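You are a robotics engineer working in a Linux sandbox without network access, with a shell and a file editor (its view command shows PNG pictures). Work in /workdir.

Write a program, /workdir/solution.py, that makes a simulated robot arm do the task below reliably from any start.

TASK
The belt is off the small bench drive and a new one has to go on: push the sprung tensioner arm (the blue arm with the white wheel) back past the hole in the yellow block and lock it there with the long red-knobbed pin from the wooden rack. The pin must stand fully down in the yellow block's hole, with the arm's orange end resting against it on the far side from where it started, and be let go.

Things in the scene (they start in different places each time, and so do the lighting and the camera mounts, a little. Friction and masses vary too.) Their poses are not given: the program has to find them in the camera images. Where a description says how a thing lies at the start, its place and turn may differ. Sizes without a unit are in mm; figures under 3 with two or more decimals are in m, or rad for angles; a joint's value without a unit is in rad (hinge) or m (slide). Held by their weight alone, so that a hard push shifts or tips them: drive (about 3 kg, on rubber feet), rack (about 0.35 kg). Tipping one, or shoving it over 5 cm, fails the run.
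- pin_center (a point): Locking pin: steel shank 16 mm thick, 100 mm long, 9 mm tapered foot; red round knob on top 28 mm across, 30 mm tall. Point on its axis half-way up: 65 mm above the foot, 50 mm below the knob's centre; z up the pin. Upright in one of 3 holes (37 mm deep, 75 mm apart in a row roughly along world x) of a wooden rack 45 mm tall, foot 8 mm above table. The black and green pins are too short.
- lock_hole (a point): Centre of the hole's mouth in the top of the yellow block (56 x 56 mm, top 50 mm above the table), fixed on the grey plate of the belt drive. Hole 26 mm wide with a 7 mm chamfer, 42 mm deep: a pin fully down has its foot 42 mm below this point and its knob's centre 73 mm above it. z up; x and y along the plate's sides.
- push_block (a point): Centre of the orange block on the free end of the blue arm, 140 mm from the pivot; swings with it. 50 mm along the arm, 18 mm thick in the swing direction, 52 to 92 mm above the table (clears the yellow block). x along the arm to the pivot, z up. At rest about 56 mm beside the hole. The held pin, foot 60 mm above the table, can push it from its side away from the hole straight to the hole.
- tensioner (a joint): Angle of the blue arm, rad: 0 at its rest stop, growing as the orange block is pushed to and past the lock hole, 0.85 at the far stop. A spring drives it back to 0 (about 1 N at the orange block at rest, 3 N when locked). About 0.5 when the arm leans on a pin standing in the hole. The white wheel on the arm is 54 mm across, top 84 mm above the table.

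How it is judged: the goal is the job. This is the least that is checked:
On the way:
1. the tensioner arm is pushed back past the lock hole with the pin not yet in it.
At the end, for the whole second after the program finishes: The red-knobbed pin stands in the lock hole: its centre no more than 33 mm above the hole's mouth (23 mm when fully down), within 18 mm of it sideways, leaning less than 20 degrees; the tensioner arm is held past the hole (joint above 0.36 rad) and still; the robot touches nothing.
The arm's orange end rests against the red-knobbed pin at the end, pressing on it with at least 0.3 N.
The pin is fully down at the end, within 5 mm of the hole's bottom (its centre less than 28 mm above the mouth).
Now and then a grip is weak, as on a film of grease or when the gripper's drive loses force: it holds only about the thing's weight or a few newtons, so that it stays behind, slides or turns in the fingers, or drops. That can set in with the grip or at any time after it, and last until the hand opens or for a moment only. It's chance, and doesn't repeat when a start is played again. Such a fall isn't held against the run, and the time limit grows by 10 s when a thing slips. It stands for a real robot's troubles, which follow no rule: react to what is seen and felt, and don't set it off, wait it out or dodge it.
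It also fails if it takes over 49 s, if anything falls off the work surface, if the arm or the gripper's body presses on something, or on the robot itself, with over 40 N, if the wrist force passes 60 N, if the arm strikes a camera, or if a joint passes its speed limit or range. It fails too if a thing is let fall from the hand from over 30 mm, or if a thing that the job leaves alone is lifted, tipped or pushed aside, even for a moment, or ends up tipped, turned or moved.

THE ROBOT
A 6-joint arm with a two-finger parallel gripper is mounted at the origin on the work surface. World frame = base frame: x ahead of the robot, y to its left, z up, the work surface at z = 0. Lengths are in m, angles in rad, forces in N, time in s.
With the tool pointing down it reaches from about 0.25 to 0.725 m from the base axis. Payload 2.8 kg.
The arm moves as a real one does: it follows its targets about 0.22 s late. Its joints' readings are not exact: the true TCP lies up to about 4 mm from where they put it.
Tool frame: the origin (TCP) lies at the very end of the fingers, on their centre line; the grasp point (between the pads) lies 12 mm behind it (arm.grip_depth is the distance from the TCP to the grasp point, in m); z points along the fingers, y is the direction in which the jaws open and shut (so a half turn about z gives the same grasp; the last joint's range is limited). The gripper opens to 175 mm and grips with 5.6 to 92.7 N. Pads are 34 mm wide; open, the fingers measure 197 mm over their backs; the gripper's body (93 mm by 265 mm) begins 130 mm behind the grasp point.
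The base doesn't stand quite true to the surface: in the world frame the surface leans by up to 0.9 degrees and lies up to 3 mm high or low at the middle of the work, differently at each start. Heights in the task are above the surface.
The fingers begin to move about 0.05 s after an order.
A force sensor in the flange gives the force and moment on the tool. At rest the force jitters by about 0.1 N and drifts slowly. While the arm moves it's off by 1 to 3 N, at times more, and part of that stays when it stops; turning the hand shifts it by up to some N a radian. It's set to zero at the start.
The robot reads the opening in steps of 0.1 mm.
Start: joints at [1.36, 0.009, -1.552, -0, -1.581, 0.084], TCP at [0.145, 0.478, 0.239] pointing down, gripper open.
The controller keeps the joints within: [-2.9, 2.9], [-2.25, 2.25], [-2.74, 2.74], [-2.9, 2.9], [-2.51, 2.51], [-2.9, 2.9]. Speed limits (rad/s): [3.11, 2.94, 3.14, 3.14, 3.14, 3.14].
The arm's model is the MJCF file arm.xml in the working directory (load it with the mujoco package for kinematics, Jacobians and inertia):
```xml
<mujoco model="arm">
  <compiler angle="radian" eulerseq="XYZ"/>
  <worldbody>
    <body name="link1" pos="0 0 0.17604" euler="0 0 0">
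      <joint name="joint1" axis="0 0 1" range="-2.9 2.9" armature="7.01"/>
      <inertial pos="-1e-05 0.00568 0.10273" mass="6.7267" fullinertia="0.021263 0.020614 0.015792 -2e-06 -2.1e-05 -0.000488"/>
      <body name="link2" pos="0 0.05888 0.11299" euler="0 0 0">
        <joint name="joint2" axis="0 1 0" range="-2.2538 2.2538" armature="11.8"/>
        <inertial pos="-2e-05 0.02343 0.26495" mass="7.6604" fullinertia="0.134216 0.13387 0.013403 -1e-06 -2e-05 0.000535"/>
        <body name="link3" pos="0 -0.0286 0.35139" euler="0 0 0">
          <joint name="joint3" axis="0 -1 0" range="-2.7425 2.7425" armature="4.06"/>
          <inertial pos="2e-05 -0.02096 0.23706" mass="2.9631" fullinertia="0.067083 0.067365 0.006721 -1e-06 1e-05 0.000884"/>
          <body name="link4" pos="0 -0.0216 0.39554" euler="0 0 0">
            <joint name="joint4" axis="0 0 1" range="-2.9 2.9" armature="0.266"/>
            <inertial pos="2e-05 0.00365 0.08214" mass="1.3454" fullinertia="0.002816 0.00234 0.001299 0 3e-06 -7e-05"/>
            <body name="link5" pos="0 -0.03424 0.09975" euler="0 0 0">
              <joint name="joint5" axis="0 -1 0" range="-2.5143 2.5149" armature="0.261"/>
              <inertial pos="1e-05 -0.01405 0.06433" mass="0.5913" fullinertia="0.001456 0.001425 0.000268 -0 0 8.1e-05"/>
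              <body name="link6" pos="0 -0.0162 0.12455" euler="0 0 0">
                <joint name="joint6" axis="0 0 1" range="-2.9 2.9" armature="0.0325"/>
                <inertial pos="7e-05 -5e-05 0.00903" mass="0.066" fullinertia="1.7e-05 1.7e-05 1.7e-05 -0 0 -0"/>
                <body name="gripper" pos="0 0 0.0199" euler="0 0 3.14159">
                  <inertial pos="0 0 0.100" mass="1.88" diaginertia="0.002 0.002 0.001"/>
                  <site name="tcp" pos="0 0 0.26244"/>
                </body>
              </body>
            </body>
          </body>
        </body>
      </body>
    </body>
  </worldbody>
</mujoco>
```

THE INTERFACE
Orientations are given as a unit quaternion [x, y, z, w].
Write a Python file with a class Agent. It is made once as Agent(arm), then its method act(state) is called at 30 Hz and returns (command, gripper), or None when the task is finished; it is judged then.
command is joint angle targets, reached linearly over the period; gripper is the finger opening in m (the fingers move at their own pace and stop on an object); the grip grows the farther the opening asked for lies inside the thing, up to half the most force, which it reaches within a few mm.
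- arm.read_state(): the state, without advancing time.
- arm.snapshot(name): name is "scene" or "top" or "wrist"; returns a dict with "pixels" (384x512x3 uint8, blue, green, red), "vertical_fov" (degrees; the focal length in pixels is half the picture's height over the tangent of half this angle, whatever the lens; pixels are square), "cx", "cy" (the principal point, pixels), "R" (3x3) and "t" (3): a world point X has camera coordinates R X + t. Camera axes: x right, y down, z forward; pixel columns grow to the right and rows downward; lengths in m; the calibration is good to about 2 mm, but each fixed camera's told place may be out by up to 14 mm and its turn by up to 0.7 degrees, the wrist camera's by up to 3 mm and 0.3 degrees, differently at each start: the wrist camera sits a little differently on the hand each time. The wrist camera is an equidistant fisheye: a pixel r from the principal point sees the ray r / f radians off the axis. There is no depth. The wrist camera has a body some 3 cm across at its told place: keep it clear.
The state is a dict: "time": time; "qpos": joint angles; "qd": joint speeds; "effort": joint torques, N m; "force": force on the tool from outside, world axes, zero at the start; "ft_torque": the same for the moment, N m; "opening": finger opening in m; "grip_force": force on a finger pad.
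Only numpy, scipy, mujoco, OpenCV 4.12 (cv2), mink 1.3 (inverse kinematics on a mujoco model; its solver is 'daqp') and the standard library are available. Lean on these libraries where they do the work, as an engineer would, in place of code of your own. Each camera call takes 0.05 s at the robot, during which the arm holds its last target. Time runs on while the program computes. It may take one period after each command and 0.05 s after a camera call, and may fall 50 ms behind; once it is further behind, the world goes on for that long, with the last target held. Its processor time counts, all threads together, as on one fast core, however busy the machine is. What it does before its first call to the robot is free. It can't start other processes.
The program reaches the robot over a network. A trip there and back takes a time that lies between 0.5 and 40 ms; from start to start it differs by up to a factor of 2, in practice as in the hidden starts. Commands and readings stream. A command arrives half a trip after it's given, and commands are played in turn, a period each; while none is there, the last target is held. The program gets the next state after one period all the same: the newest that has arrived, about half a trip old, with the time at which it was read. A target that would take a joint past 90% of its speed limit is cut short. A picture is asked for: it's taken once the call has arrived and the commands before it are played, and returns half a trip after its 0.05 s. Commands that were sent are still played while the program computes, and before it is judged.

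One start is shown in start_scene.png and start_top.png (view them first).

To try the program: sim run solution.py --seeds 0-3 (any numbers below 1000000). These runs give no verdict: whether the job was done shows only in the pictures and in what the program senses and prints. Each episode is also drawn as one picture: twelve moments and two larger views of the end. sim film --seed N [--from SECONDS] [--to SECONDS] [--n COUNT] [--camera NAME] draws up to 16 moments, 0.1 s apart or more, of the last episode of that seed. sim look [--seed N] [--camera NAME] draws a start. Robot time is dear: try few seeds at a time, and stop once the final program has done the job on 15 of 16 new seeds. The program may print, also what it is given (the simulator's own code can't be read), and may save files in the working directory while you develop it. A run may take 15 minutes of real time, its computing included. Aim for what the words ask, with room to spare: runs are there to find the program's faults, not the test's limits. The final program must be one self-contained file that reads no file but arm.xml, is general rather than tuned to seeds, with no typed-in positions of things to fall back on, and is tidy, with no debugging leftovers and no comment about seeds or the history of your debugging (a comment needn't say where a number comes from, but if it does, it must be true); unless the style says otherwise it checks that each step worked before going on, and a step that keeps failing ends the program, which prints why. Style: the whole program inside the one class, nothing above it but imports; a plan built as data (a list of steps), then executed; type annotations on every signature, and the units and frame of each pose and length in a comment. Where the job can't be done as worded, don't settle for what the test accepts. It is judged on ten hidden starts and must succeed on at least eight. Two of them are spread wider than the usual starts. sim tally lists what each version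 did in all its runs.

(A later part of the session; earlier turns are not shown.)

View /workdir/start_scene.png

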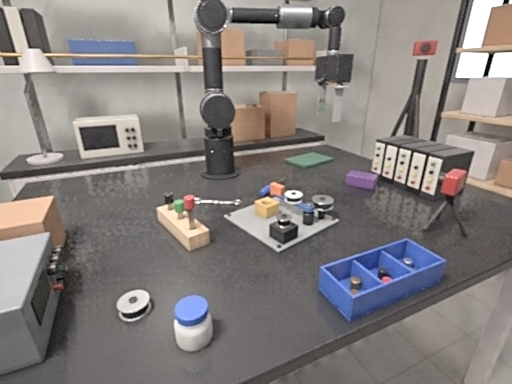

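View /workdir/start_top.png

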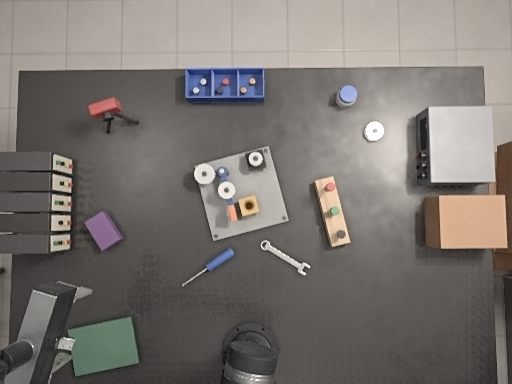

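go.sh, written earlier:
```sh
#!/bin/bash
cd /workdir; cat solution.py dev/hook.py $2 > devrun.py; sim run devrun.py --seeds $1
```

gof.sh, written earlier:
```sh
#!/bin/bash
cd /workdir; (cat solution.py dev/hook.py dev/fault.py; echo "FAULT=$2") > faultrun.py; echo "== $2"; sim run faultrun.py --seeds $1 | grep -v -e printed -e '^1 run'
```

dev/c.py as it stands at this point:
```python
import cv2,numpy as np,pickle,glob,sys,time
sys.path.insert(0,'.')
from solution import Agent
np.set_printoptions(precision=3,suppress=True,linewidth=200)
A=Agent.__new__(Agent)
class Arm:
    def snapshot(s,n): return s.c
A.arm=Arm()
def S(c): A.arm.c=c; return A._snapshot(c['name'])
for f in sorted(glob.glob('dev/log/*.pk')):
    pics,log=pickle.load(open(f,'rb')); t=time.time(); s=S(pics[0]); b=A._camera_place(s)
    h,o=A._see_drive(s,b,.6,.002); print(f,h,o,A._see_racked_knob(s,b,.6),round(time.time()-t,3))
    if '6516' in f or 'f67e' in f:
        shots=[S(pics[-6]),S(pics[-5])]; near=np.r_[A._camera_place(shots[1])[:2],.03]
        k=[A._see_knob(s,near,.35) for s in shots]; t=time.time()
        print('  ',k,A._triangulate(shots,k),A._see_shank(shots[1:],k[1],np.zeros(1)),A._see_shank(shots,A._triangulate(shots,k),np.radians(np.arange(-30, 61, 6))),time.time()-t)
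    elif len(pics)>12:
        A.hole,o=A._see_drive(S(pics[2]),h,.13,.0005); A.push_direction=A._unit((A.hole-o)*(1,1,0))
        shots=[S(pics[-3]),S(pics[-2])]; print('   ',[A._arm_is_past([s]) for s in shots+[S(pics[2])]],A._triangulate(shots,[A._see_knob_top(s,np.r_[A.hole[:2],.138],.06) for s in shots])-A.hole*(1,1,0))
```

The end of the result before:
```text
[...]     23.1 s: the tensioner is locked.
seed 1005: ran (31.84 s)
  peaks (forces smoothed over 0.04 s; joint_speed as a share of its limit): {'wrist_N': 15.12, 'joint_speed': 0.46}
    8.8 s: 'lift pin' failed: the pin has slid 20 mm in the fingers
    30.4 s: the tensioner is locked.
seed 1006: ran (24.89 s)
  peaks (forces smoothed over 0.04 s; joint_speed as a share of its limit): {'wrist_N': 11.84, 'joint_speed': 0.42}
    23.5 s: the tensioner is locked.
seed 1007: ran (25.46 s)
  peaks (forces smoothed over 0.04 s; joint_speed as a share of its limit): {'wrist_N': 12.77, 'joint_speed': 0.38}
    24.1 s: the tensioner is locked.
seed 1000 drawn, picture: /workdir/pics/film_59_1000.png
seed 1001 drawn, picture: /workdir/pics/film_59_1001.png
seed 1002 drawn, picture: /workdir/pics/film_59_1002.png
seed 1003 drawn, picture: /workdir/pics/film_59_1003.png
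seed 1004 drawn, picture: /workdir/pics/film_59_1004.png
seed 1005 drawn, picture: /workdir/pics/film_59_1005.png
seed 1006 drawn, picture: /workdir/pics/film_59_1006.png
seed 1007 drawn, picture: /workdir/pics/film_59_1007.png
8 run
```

```bash
cd /workdir; sim tally solution.py; ls pics | tail -12; md5sum solution.py; cat > dev/ends.py <<'E'
import cv2,numpy as np,glob,sys
im=[]
for s in range(int(sys.argv[1]),int(sys.argv[2])+1):
    f=glob.glob(f'pics/film_*_{s}.png')[-1]; c=cv2.resize(cv2.imread(f)[720:960,190:430],None,fx=1.7,fy=1.7,interpolation=cv2.INTER_CUBIC)
    cv2.putText(c,str(s),(5,22),0,.7,(0,255,255),2); im.append(c)
cv2.imwrite('m.png',np.vstack([np.hstack(im[i:i+4]) for i in range(0,len(im),4)]))
E
python3 dev/ends.py 1000 1007
```

View /workdir/m.png

```text
versions 1-14: 27 runs
version 15, faultrun.py: 1 runs, on seeds 22; peak wrist force 3 N, highest fall 0 mm, largest shift of a thing to be left alone 0 mm
version 16, faultrun.py: 1 runs, on seeds 18; peak wrist force 18 N, highest fall 23 mm, largest shift of a thing to be left alone 0 mm
version 17, faultrun.py: 1 runs, on seeds 23; peak wrist force 14 N, highest fall 0 mm, largest shift of a thing to be left alone 0 mm
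version 18, devrun.py: 8 runs, on seeds 24-31; peak wrist force 19 N, highest fall 0 mm, largest shift of a thing to be left alone 1 mm
version 19, faultrun.py: 3 runs, on seeds 18,32-33; peak wrist force 34 N, highest fall 20 mm, largest shift of a thing to be left alone 0 mm
version 20, faultrun.py: 2 runs, on seeds 34-35; peak wrist force 23 N, highest fall 58 mm, largest shift of a thing to be left alone 4 mm
version 21, faultrun.py: 2 runs, on seeds 34,36; peak wrist force 14 N, highest fall 58 mm, largest shift of a thing to be left alone 3 mm
version 22, faultrun.py: 2 runs, on seeds 37-38; peak wrist force 54 N, highest fall 94 mm, largest shift of a thing to be left alone 0 mm
version 23, faultrun.py: 1 runs, on seeds 39; peak wrist force 17 N, highest fall 0 mm, largest shift of a thing to be left alone 1 mm
version 24, faultrun.py: 2 runs, on seeds 37-38; peak wrist force 30 N, highest fall 110 mm, largest shift of a thing to be left alone 1 mm
version 25, faultrun.py: 1 runs, on seeds 19; peak wrist force 24 N, highest fall 0 mm, largest shift of a thing to be left alone 0 mm
version 26, solution.py as it stands: 8 runs, on seeds 1000-1007; peak wrist force 16 N, highest fall 0 mm, largest shift of a thing to be left alone 2 mm
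film_5_2.png
film_5_3.png
film_5_4.png
look_1.png
look_2.png
look_3.png
look_4.png
look_5.png
look_6.png
look_7.png
part_0_16.png
part_1_18.png
39ed3dabb151b5d32cb0342ee7a42d53  solution.py
```

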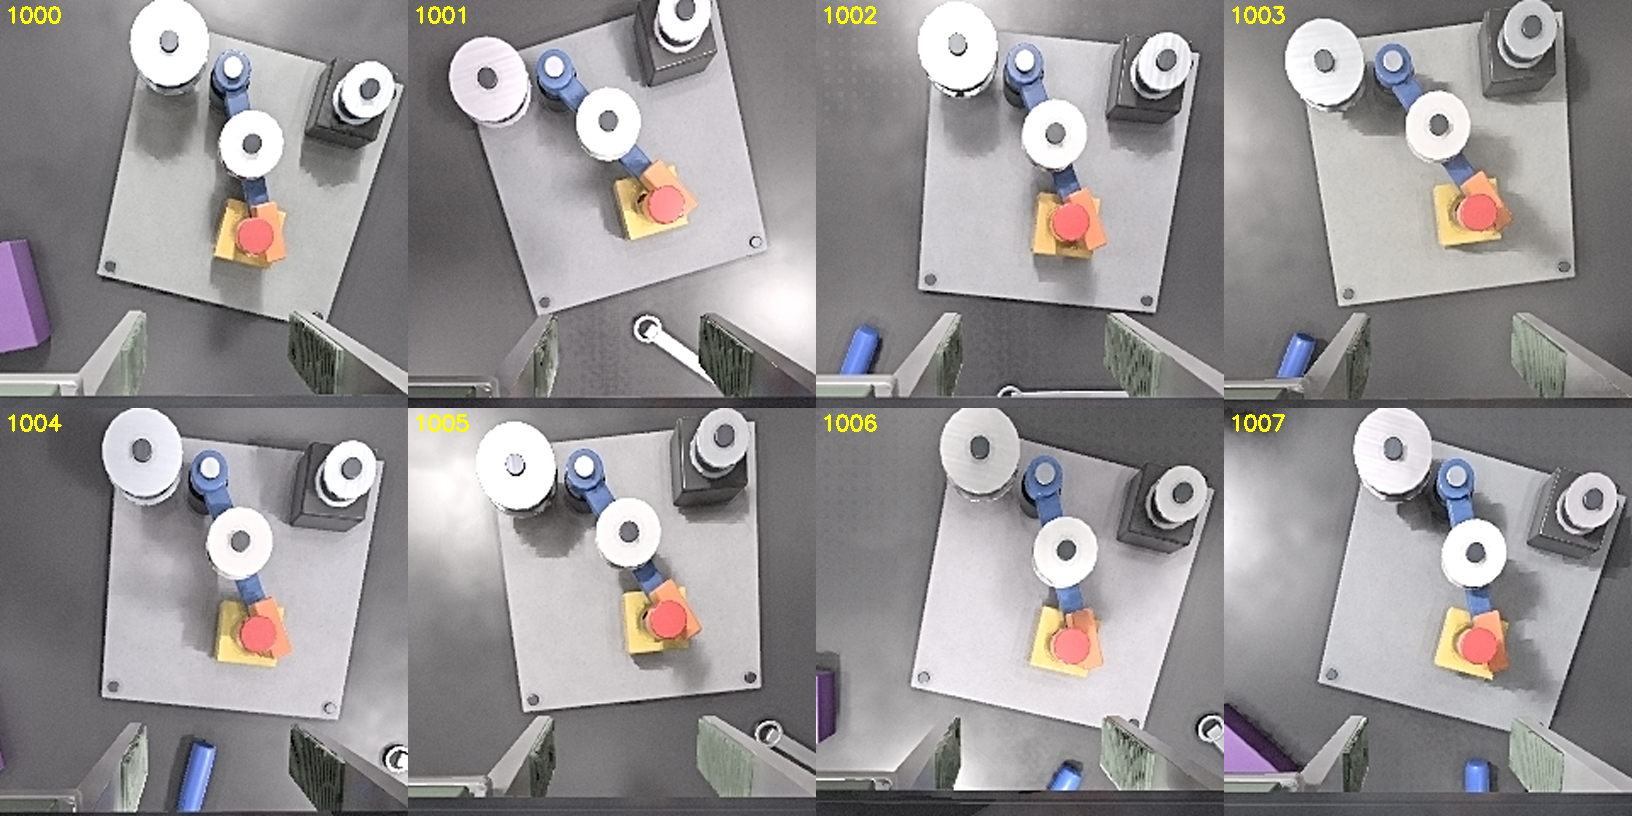

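```bash
cd /workdir; sim run solution.py --seeds 1008-1015 | grep -v -e printed -e drawn; sim tally solution.py | tail -1; python3 dev/ends.py 1008 1015
```

View /workdir/m.png

```text
seed 1008: ran (25.14 s)
  peaks (forces smoothed over 0.04 s; joint_speed as a share of its limit): {'wrist_N': 11.63, 'joint_speed': 0.45}
    23.7 s: the tensioner is locked.
seed 1009: ran (24.82 s)
  peaks (forces smoothed over 0.04 s; joint_speed as a share of its limit): {'wrist_N': 11.64, 'joint_speed': 0.41}
    23.4 s: the tensioner is locked.
seed 1010: ran (23.96 s)
  peaks (forces smoothed over 0.04 s; joint_speed as a share of its limit): {'wrist_N': 13.48, 'joint_speed': 0.46}
    22.6 s: the tensioner is locked.
seed 1011: ran (31.6 s)
  peaks (forces smoothed over 0.04 s; joint_speed as a share of its limit): {'wrist_N': 13.62, 'joint_speed': 0.44}
    7.6 s: 'grip pin' failed: the red knob is not to be seen
    30.2 s: the tensioner is locked.
seed 1012: ran (26.12 s)
  peaks (forces smoothed over 0.04 s; joint_speed as a share of its limit): {'wrist_N': 15.91, 'joint_speed': 0.48}
    24.7 s: the tensioner is locked.
seed 1013: ran (24.47 s)
  peaks (forces smoothed over 0.04 s; joint_speed as a share of its limit): {'wrist_N': 12.66, 'joint_speed': 0.4}
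    23.1 s: the tensioner is locked.
seed 1014: ran (25.22 s)
  peaks (forces smoothed over 0.04 s; joint_speed as a share of its limit): {'wrist_N': 4.45, 'joint_speed': 0.41}
    23.8 s: the tensioner is locked.
seed 1015: ran (26.07 s)
  peaks (forces smoothed over 0.04 s; joint_speed as a share of its limit): {'wrist_N': 12.93, 'joint_speed': 0.49}
    24.7 s: the tensioner is locked.
8 run
version 26, solution.py as it stands: 16 runs, on seeds 1000-1015; peak wrist force 16 N, highest fall 0 mm, largest shift of a thing to be left alone 2 mm
```

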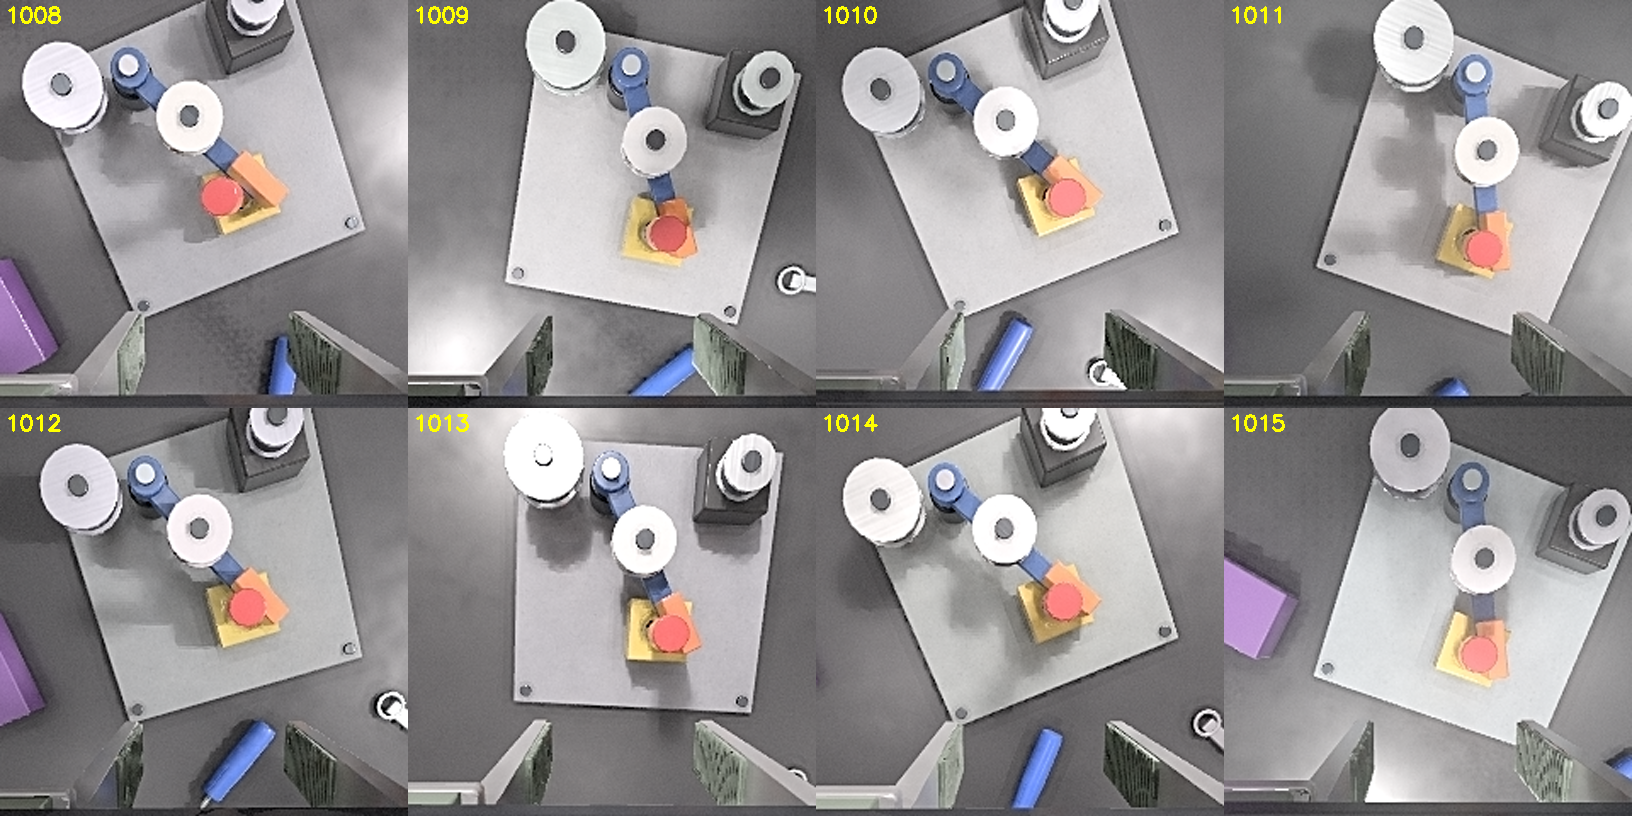

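```bash
cd /workdir; sim film --seed 1011 --from 6.2 --to 15.2 --n 7 --camera wrist; sim film --seed 1014 --from 17 --to 21.5 --n 8 --camera wrist; cp $(ls -t pics/part_*_1011.png | head -1) m.png; cp $(ls -t pics/part_*_1014.png | head -1) m2.png
```

View /workdir/m.png

View /workdir/m2.png

```text
picture: /workdir/pics/part_2_1011.png
picture: /workdir/pics/part_3_1014.png
```

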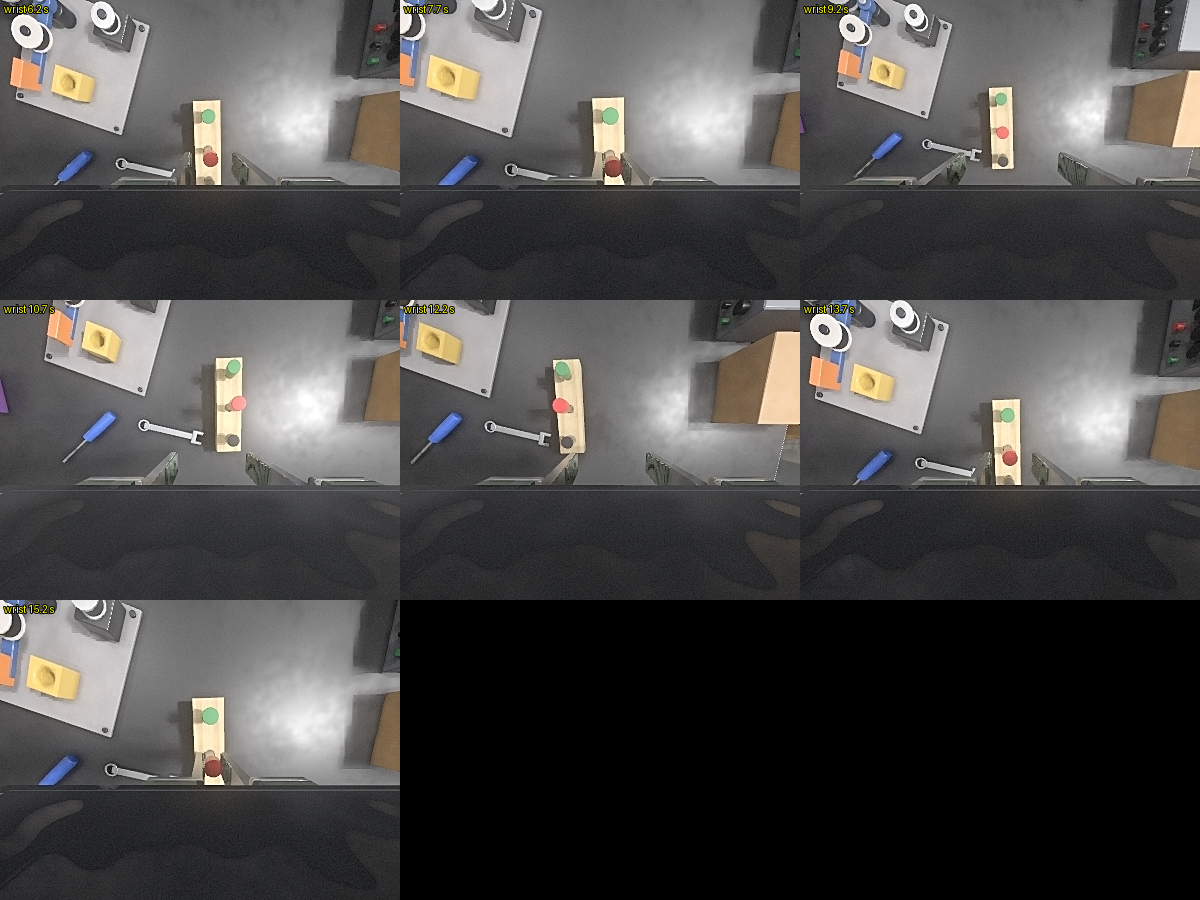

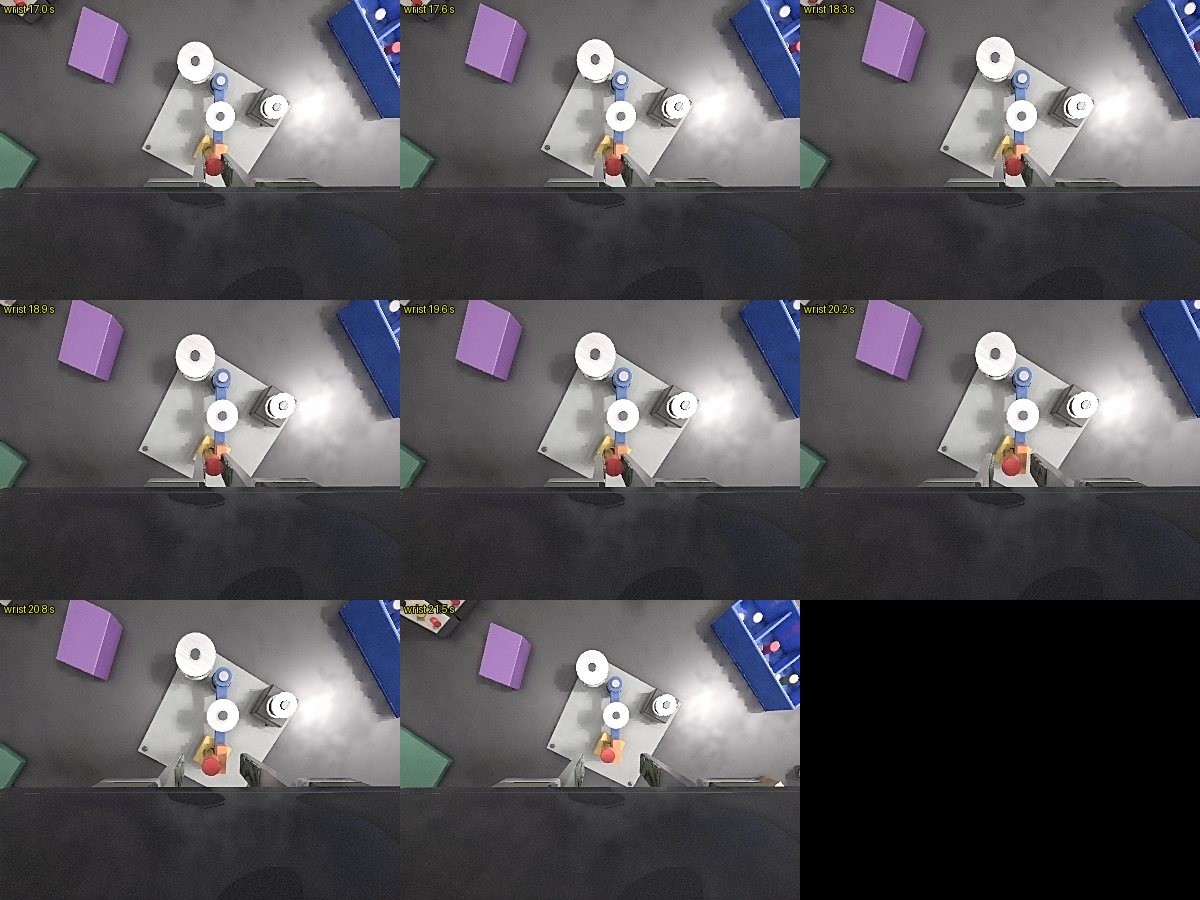

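```bash
cd /workdir; sim film --seed 1011 --from 7.6 --to 7.7 --n 1 --camera wrist; cat > dev/h.py <<'E'
exec(open('dev/c.py').read().split('for f in')[0])
import mink,mujoco
m=mujoco.MjModel.from_xml_path('arm.xml'); c=mink.Configuration(m)
near=np.array([0,0,-.03])
for f in sorted(glob.glob('dev/log/*.pk')):
    pics,L=pickle.load(open(f,'rb'))
    if 'focal' not in pics[0] or len(L)<300: continue
    w=pics[0]; c.update(w['qpos']); T=c.get_transform_frame_to_world('tcp','site').as_matrix()
    mount=dict(R=w['R']@T[:3,:3],t=w['R']@T[:3,3]+w['t']); out=[]
    for p in pics:
        i=np.argmin(abs(L[:,0]-p['time']))
        if p['name']=='wrist' and .026<L[i,13]<.0285 and p['time']<16:
            s=dict(p,**mount); u,v=A._project(s,near).astype(int)
            V=p['pixels'][v-12:v+12,u-12:u+12].max(2); b=A._blobs(s,'red',near,.04,.04/150)
            out.append((int(np.percentile(V,5)),round(b[0].width*1e3),round(max(x.length for x in b)*1e3)))
    print(f[-7:],out)
im=cv2.imread(sorted(glob.glob('pics/part_*_1011.png'))[-1]); print(im.shape)
im=cv2.imread('pics/part_2_1011.png')[:300,400:800]
h=cv2.cvtColor(im,cv2.COLOR_BGR2HSV)
for k in range(3): print(h[152:182:2,202:226:2,k])
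cv2.imwrite('m.png',cv2.resize(im[135:195,183:243],None,fx=12,fy=12,interpolation=cv2.INTER_CUBIC))
E
python3 dev/h.py
```

View /workdir/m.png

```text
picture: /workdir/pics/part_4_1011.png
a66e.pk [(198, 27, 33), (201, 27, 33), (190, 27, 37), (193, 27, 36), (208, 28, 33)]
1f6a.pk [(207, 27, 32), (205, 27, 32), (129, 26, 37), (128, 26, 37), (117, 26, 35)]
e523.pk [(69, 26, 27), (71, 26, 26), (108, 27, 36), (103, 27, 36), (92, 27, 34)]
f950.pk [(122, 26, 27), (121, 25, 27)]
e00a.pk [(142, 25, 26), (143, 25, 27)]
b952.pk [(134, 27, 28), (126, 24, 25), (138, 25, 26), (135, 27, 28), (134, 27, 29)]
1367.pk [(189, 28, 28), (189, 28, 29), (176, 28, 38), (156, 27, 37)]
c222.pk [(109, 26, 27), (111, 26, 28), (119, 26, 36), (114, 26, 35), (124, 27, 32)]
ae6d.pk [(203, 18, 28), (200, 19, 27), (130, 28, 37), (182, 25, 27)]
8d9c.pk [(97, 26, 29), (96, 26, 30), (76, 26, 35), (75, 26, 34), (191, 26, 33)]
5808.pk [(189, 28, 28), (189, 28, 29), (176, 28, 38), (156, 27, 37)]
ce96.pk [(109, 26, 27), (111, 26, 28), (119, 26, 36), (114, 26, 35), (124, 27, 32)]
0825.pk [(93, 26, 29), (94, 26, 29), (118, 26, 35), (125, 26, 36), (196, 27, 34)]
9a2a.pk [(193, 28, 28), (192, 28, 29), (177, 29, 37), (156, 28, 37)]
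ee5b.pk [(185, 29, 30), (184, 29, 32), (184, 29, 37), (180, 29, 38), (96, 29, 34)]
c037.pk [(109, 26, 26), (106, 26, 27), (66, 26, 34), (65, 25, 34), (98, 29, 35)]
3a9e.pk [(233, 26, 28), (229, 26, 28), (235, 27, 35), (237, 27, 35), (136, 26, 33)]
9351.pk [(127, 27, 30), (126, 27, 30), (105, 26, 38), (104, 26, 37), (92, 28, 35)]
d92b.pk [(209, 28, 34), (208, 28, 35), (182, 28, 37), (178, 28, 37), (132, 27, 34)]
3ae0.pk [(137, 28, 29), (138, 27, 32), (83, 27, 38), (80, 27, 37), (131, 27, 36)]
6234.pk [(116, 28, 29), (117, 29, 30), (150, 26, 37), (151, 26, 37), (110, 26, 35)]
b7b1.pk [(85, 26, 26), (87, 26, 26), (110, 27, 35), (109, 27, 35), (133, 28, 35)]
d9e6.pk [(133, 27, 29), (133, 27, 30), (139, 26, 36), (130, 26, 36), (109, 27, 34)]
6564.pk [(195, 27, 28), (195, 27, 28), (179, 28, 37), (156, 27, 36)]
686b.pk [(153, 27, 29), (154, 27, 29), (89, 27, 36), (85, 28, 35)]
a7f5.pk [(108, 26, 26), (108, 26, 27), (214, 26, 34), (212, 26, 31)]
29cb.pk [(105, 26, 30), (109, 27, 30)]
9b65.pk [(242, 26, 27), (242, 26, 27)]
3325.pk [(216, 27, 32), (218, 27, 32)]
d848.pk [(105, 26, 30), (109, 27, 30)]
3284.pk [(181, 26, 30), (179, 27, 31)]
85b1.pk [(127, 27, 27), (129, 27, 27)]
8c15.pk [(118, 26, 29), (116, 26, 31), (115, 26, 36), (113, 26, 36), (120, 27, 35)]
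4781.pk [(181, 26, 30), (177, 27, 31)]
d35e.pk [(127, 27, 27), (128, 27, 27)]
f80e.pk [(109, 26, 27), (109, 26, 27), (120, 26, 36), (116, 25, 35)]
(450, 1200, 3)
[[20 20 20 20 19 19 19 19 19 25 20 18]
 [21 20 19 18 16 16 17 18 19 20 20 20]
 [22 20 17 14 13 12 13 15 17 19 21 21]
 [22 18 14 12 10  9 10 11 14 17 20 22]
 [21 17 12  8  7  6  6  7  9 13 18 23]
 [21 15 10  6  5  4  4  4  5  8 13 22]
 [20 13  7  5  4  3  3  3  4  5 10 19]
 [19 12  6  4  4  3  3  3  3  4  8 17]
 [18 11  5  4  3  4  3  3  3  4  7 16]
 [17 11  6  4  4  3  3  3  3  5  7 15]
 [18 11  7  5  4  4  4  4  4  6 10 18]
 [18 16 11  8  6  5  5  5  8 11 15 21]
 [20 19 30 30 11 10  9 10 24 30 19 23]
 [20 20 25 22 27 30 23 19 18 26 21 23]
 [20 20 24 20 21 22 20 19 19 22 30 23]]
[[ 49  72  77  61  59  58  60  61  64  42  52  55]
 [118 104  54  60  60  57  91  63  61  77  67  42]
 [ 95 102  54  80  86  84  85  67  58  65  69  31]
 [ 96  91  77  88  96  94  92  93  75  56  65  46]
 [ 74  56  87  93 118 166 133 121  87 107  61  60]
 [ 61  57  95 138 146 143 142 133 118 107  66  40]
 [ 49  78 135 132 138 134 137 130 130 106  83  61]
 [ 49  95 128 132 133 130 138 132 124 124  98  67]
 [ 70 106 125 131 133 133 133 134 127 126  76  54]
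 [ 42 103 121 128 126 127 132 129 127 120  92  54]
 [ 49 116 121 124 131 127 135 131 124 122  98  45]
 [ 50 158 138 141 133 130 135 133 142  47  84  46]
 [ 46 241  17  26 211 177 175 206  34  16 120  50]
 [ 38  61  41  48  37  28  41  53  62  39  42  62]
 [ 36  62  43  56  54  52  61  63  64  50  19  82]]
[[249 164 152 187 195 210 230 252 240 255 217 145]
 [ 80  93 213 209 215 228 154 247 243 155 129 159]
 [ 86  90 225 184 184 191 189 239 251 162 100 190]
 [ 85 107 178 192 192 204 200 187 195 178  94 106]
 [117 183 168 195 169 123 151 156 178  95 100  76]
 [151 193 158 137 140 146 147 152 149 112 105 116]
 [183 141 113 141 146 154 151 161 149 137 102  80]
 [171 113 118 137 146 153 146 155 158 132 104  80]
 [109  91 114 130 136 142 144 147 151 128 138  99]
 [170  89 110 126 136 139 135 142 142 128 105  94]
 [136  75 105 123 125 131 127 134 136 111  83 103]
 [132  55  89 103 117 122 121 127 113 255  85  89]
 [140  37 255 255  70  85  89  78 255 255  66  87]
 [160 154 255 255 255 255 255 255 249 255 220  86]
 [163 151 255 254 255 255 251 250 243 255 255  78]]
```

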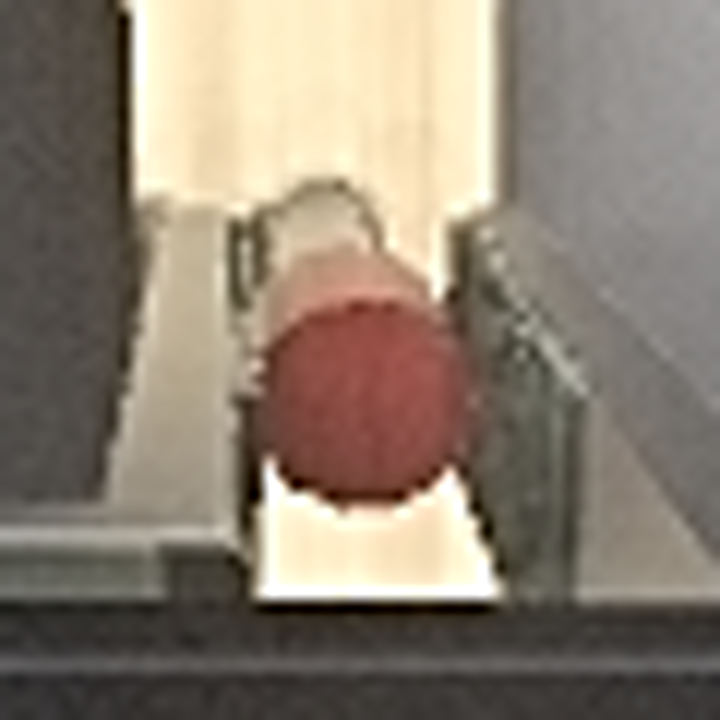

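```bash
cd /workdir; rm -rf dev devrun.py faultrun.py probe0.py probe1.py go.sh gof.sh m.png m2.png __pycache__; md5sum solution.py; grep -n -i -E "seed|debug|todo|open\(|print\(" solution.py; ls
```

```text
39ed3dabb151b5d32cb0342ee7a42d53  solution.py
148:                print(f"{self.state['time']:.1f} s: '{step.name}' failed: {reason}")
150:                    print(f"Giving up: '{step.name}' keeps failing.")
154:        print(f"{self.state['time']:.1f} s: the tensioner is locked.")
arm.xml
pics
solution.py
start_scene.png
start_top.png
```

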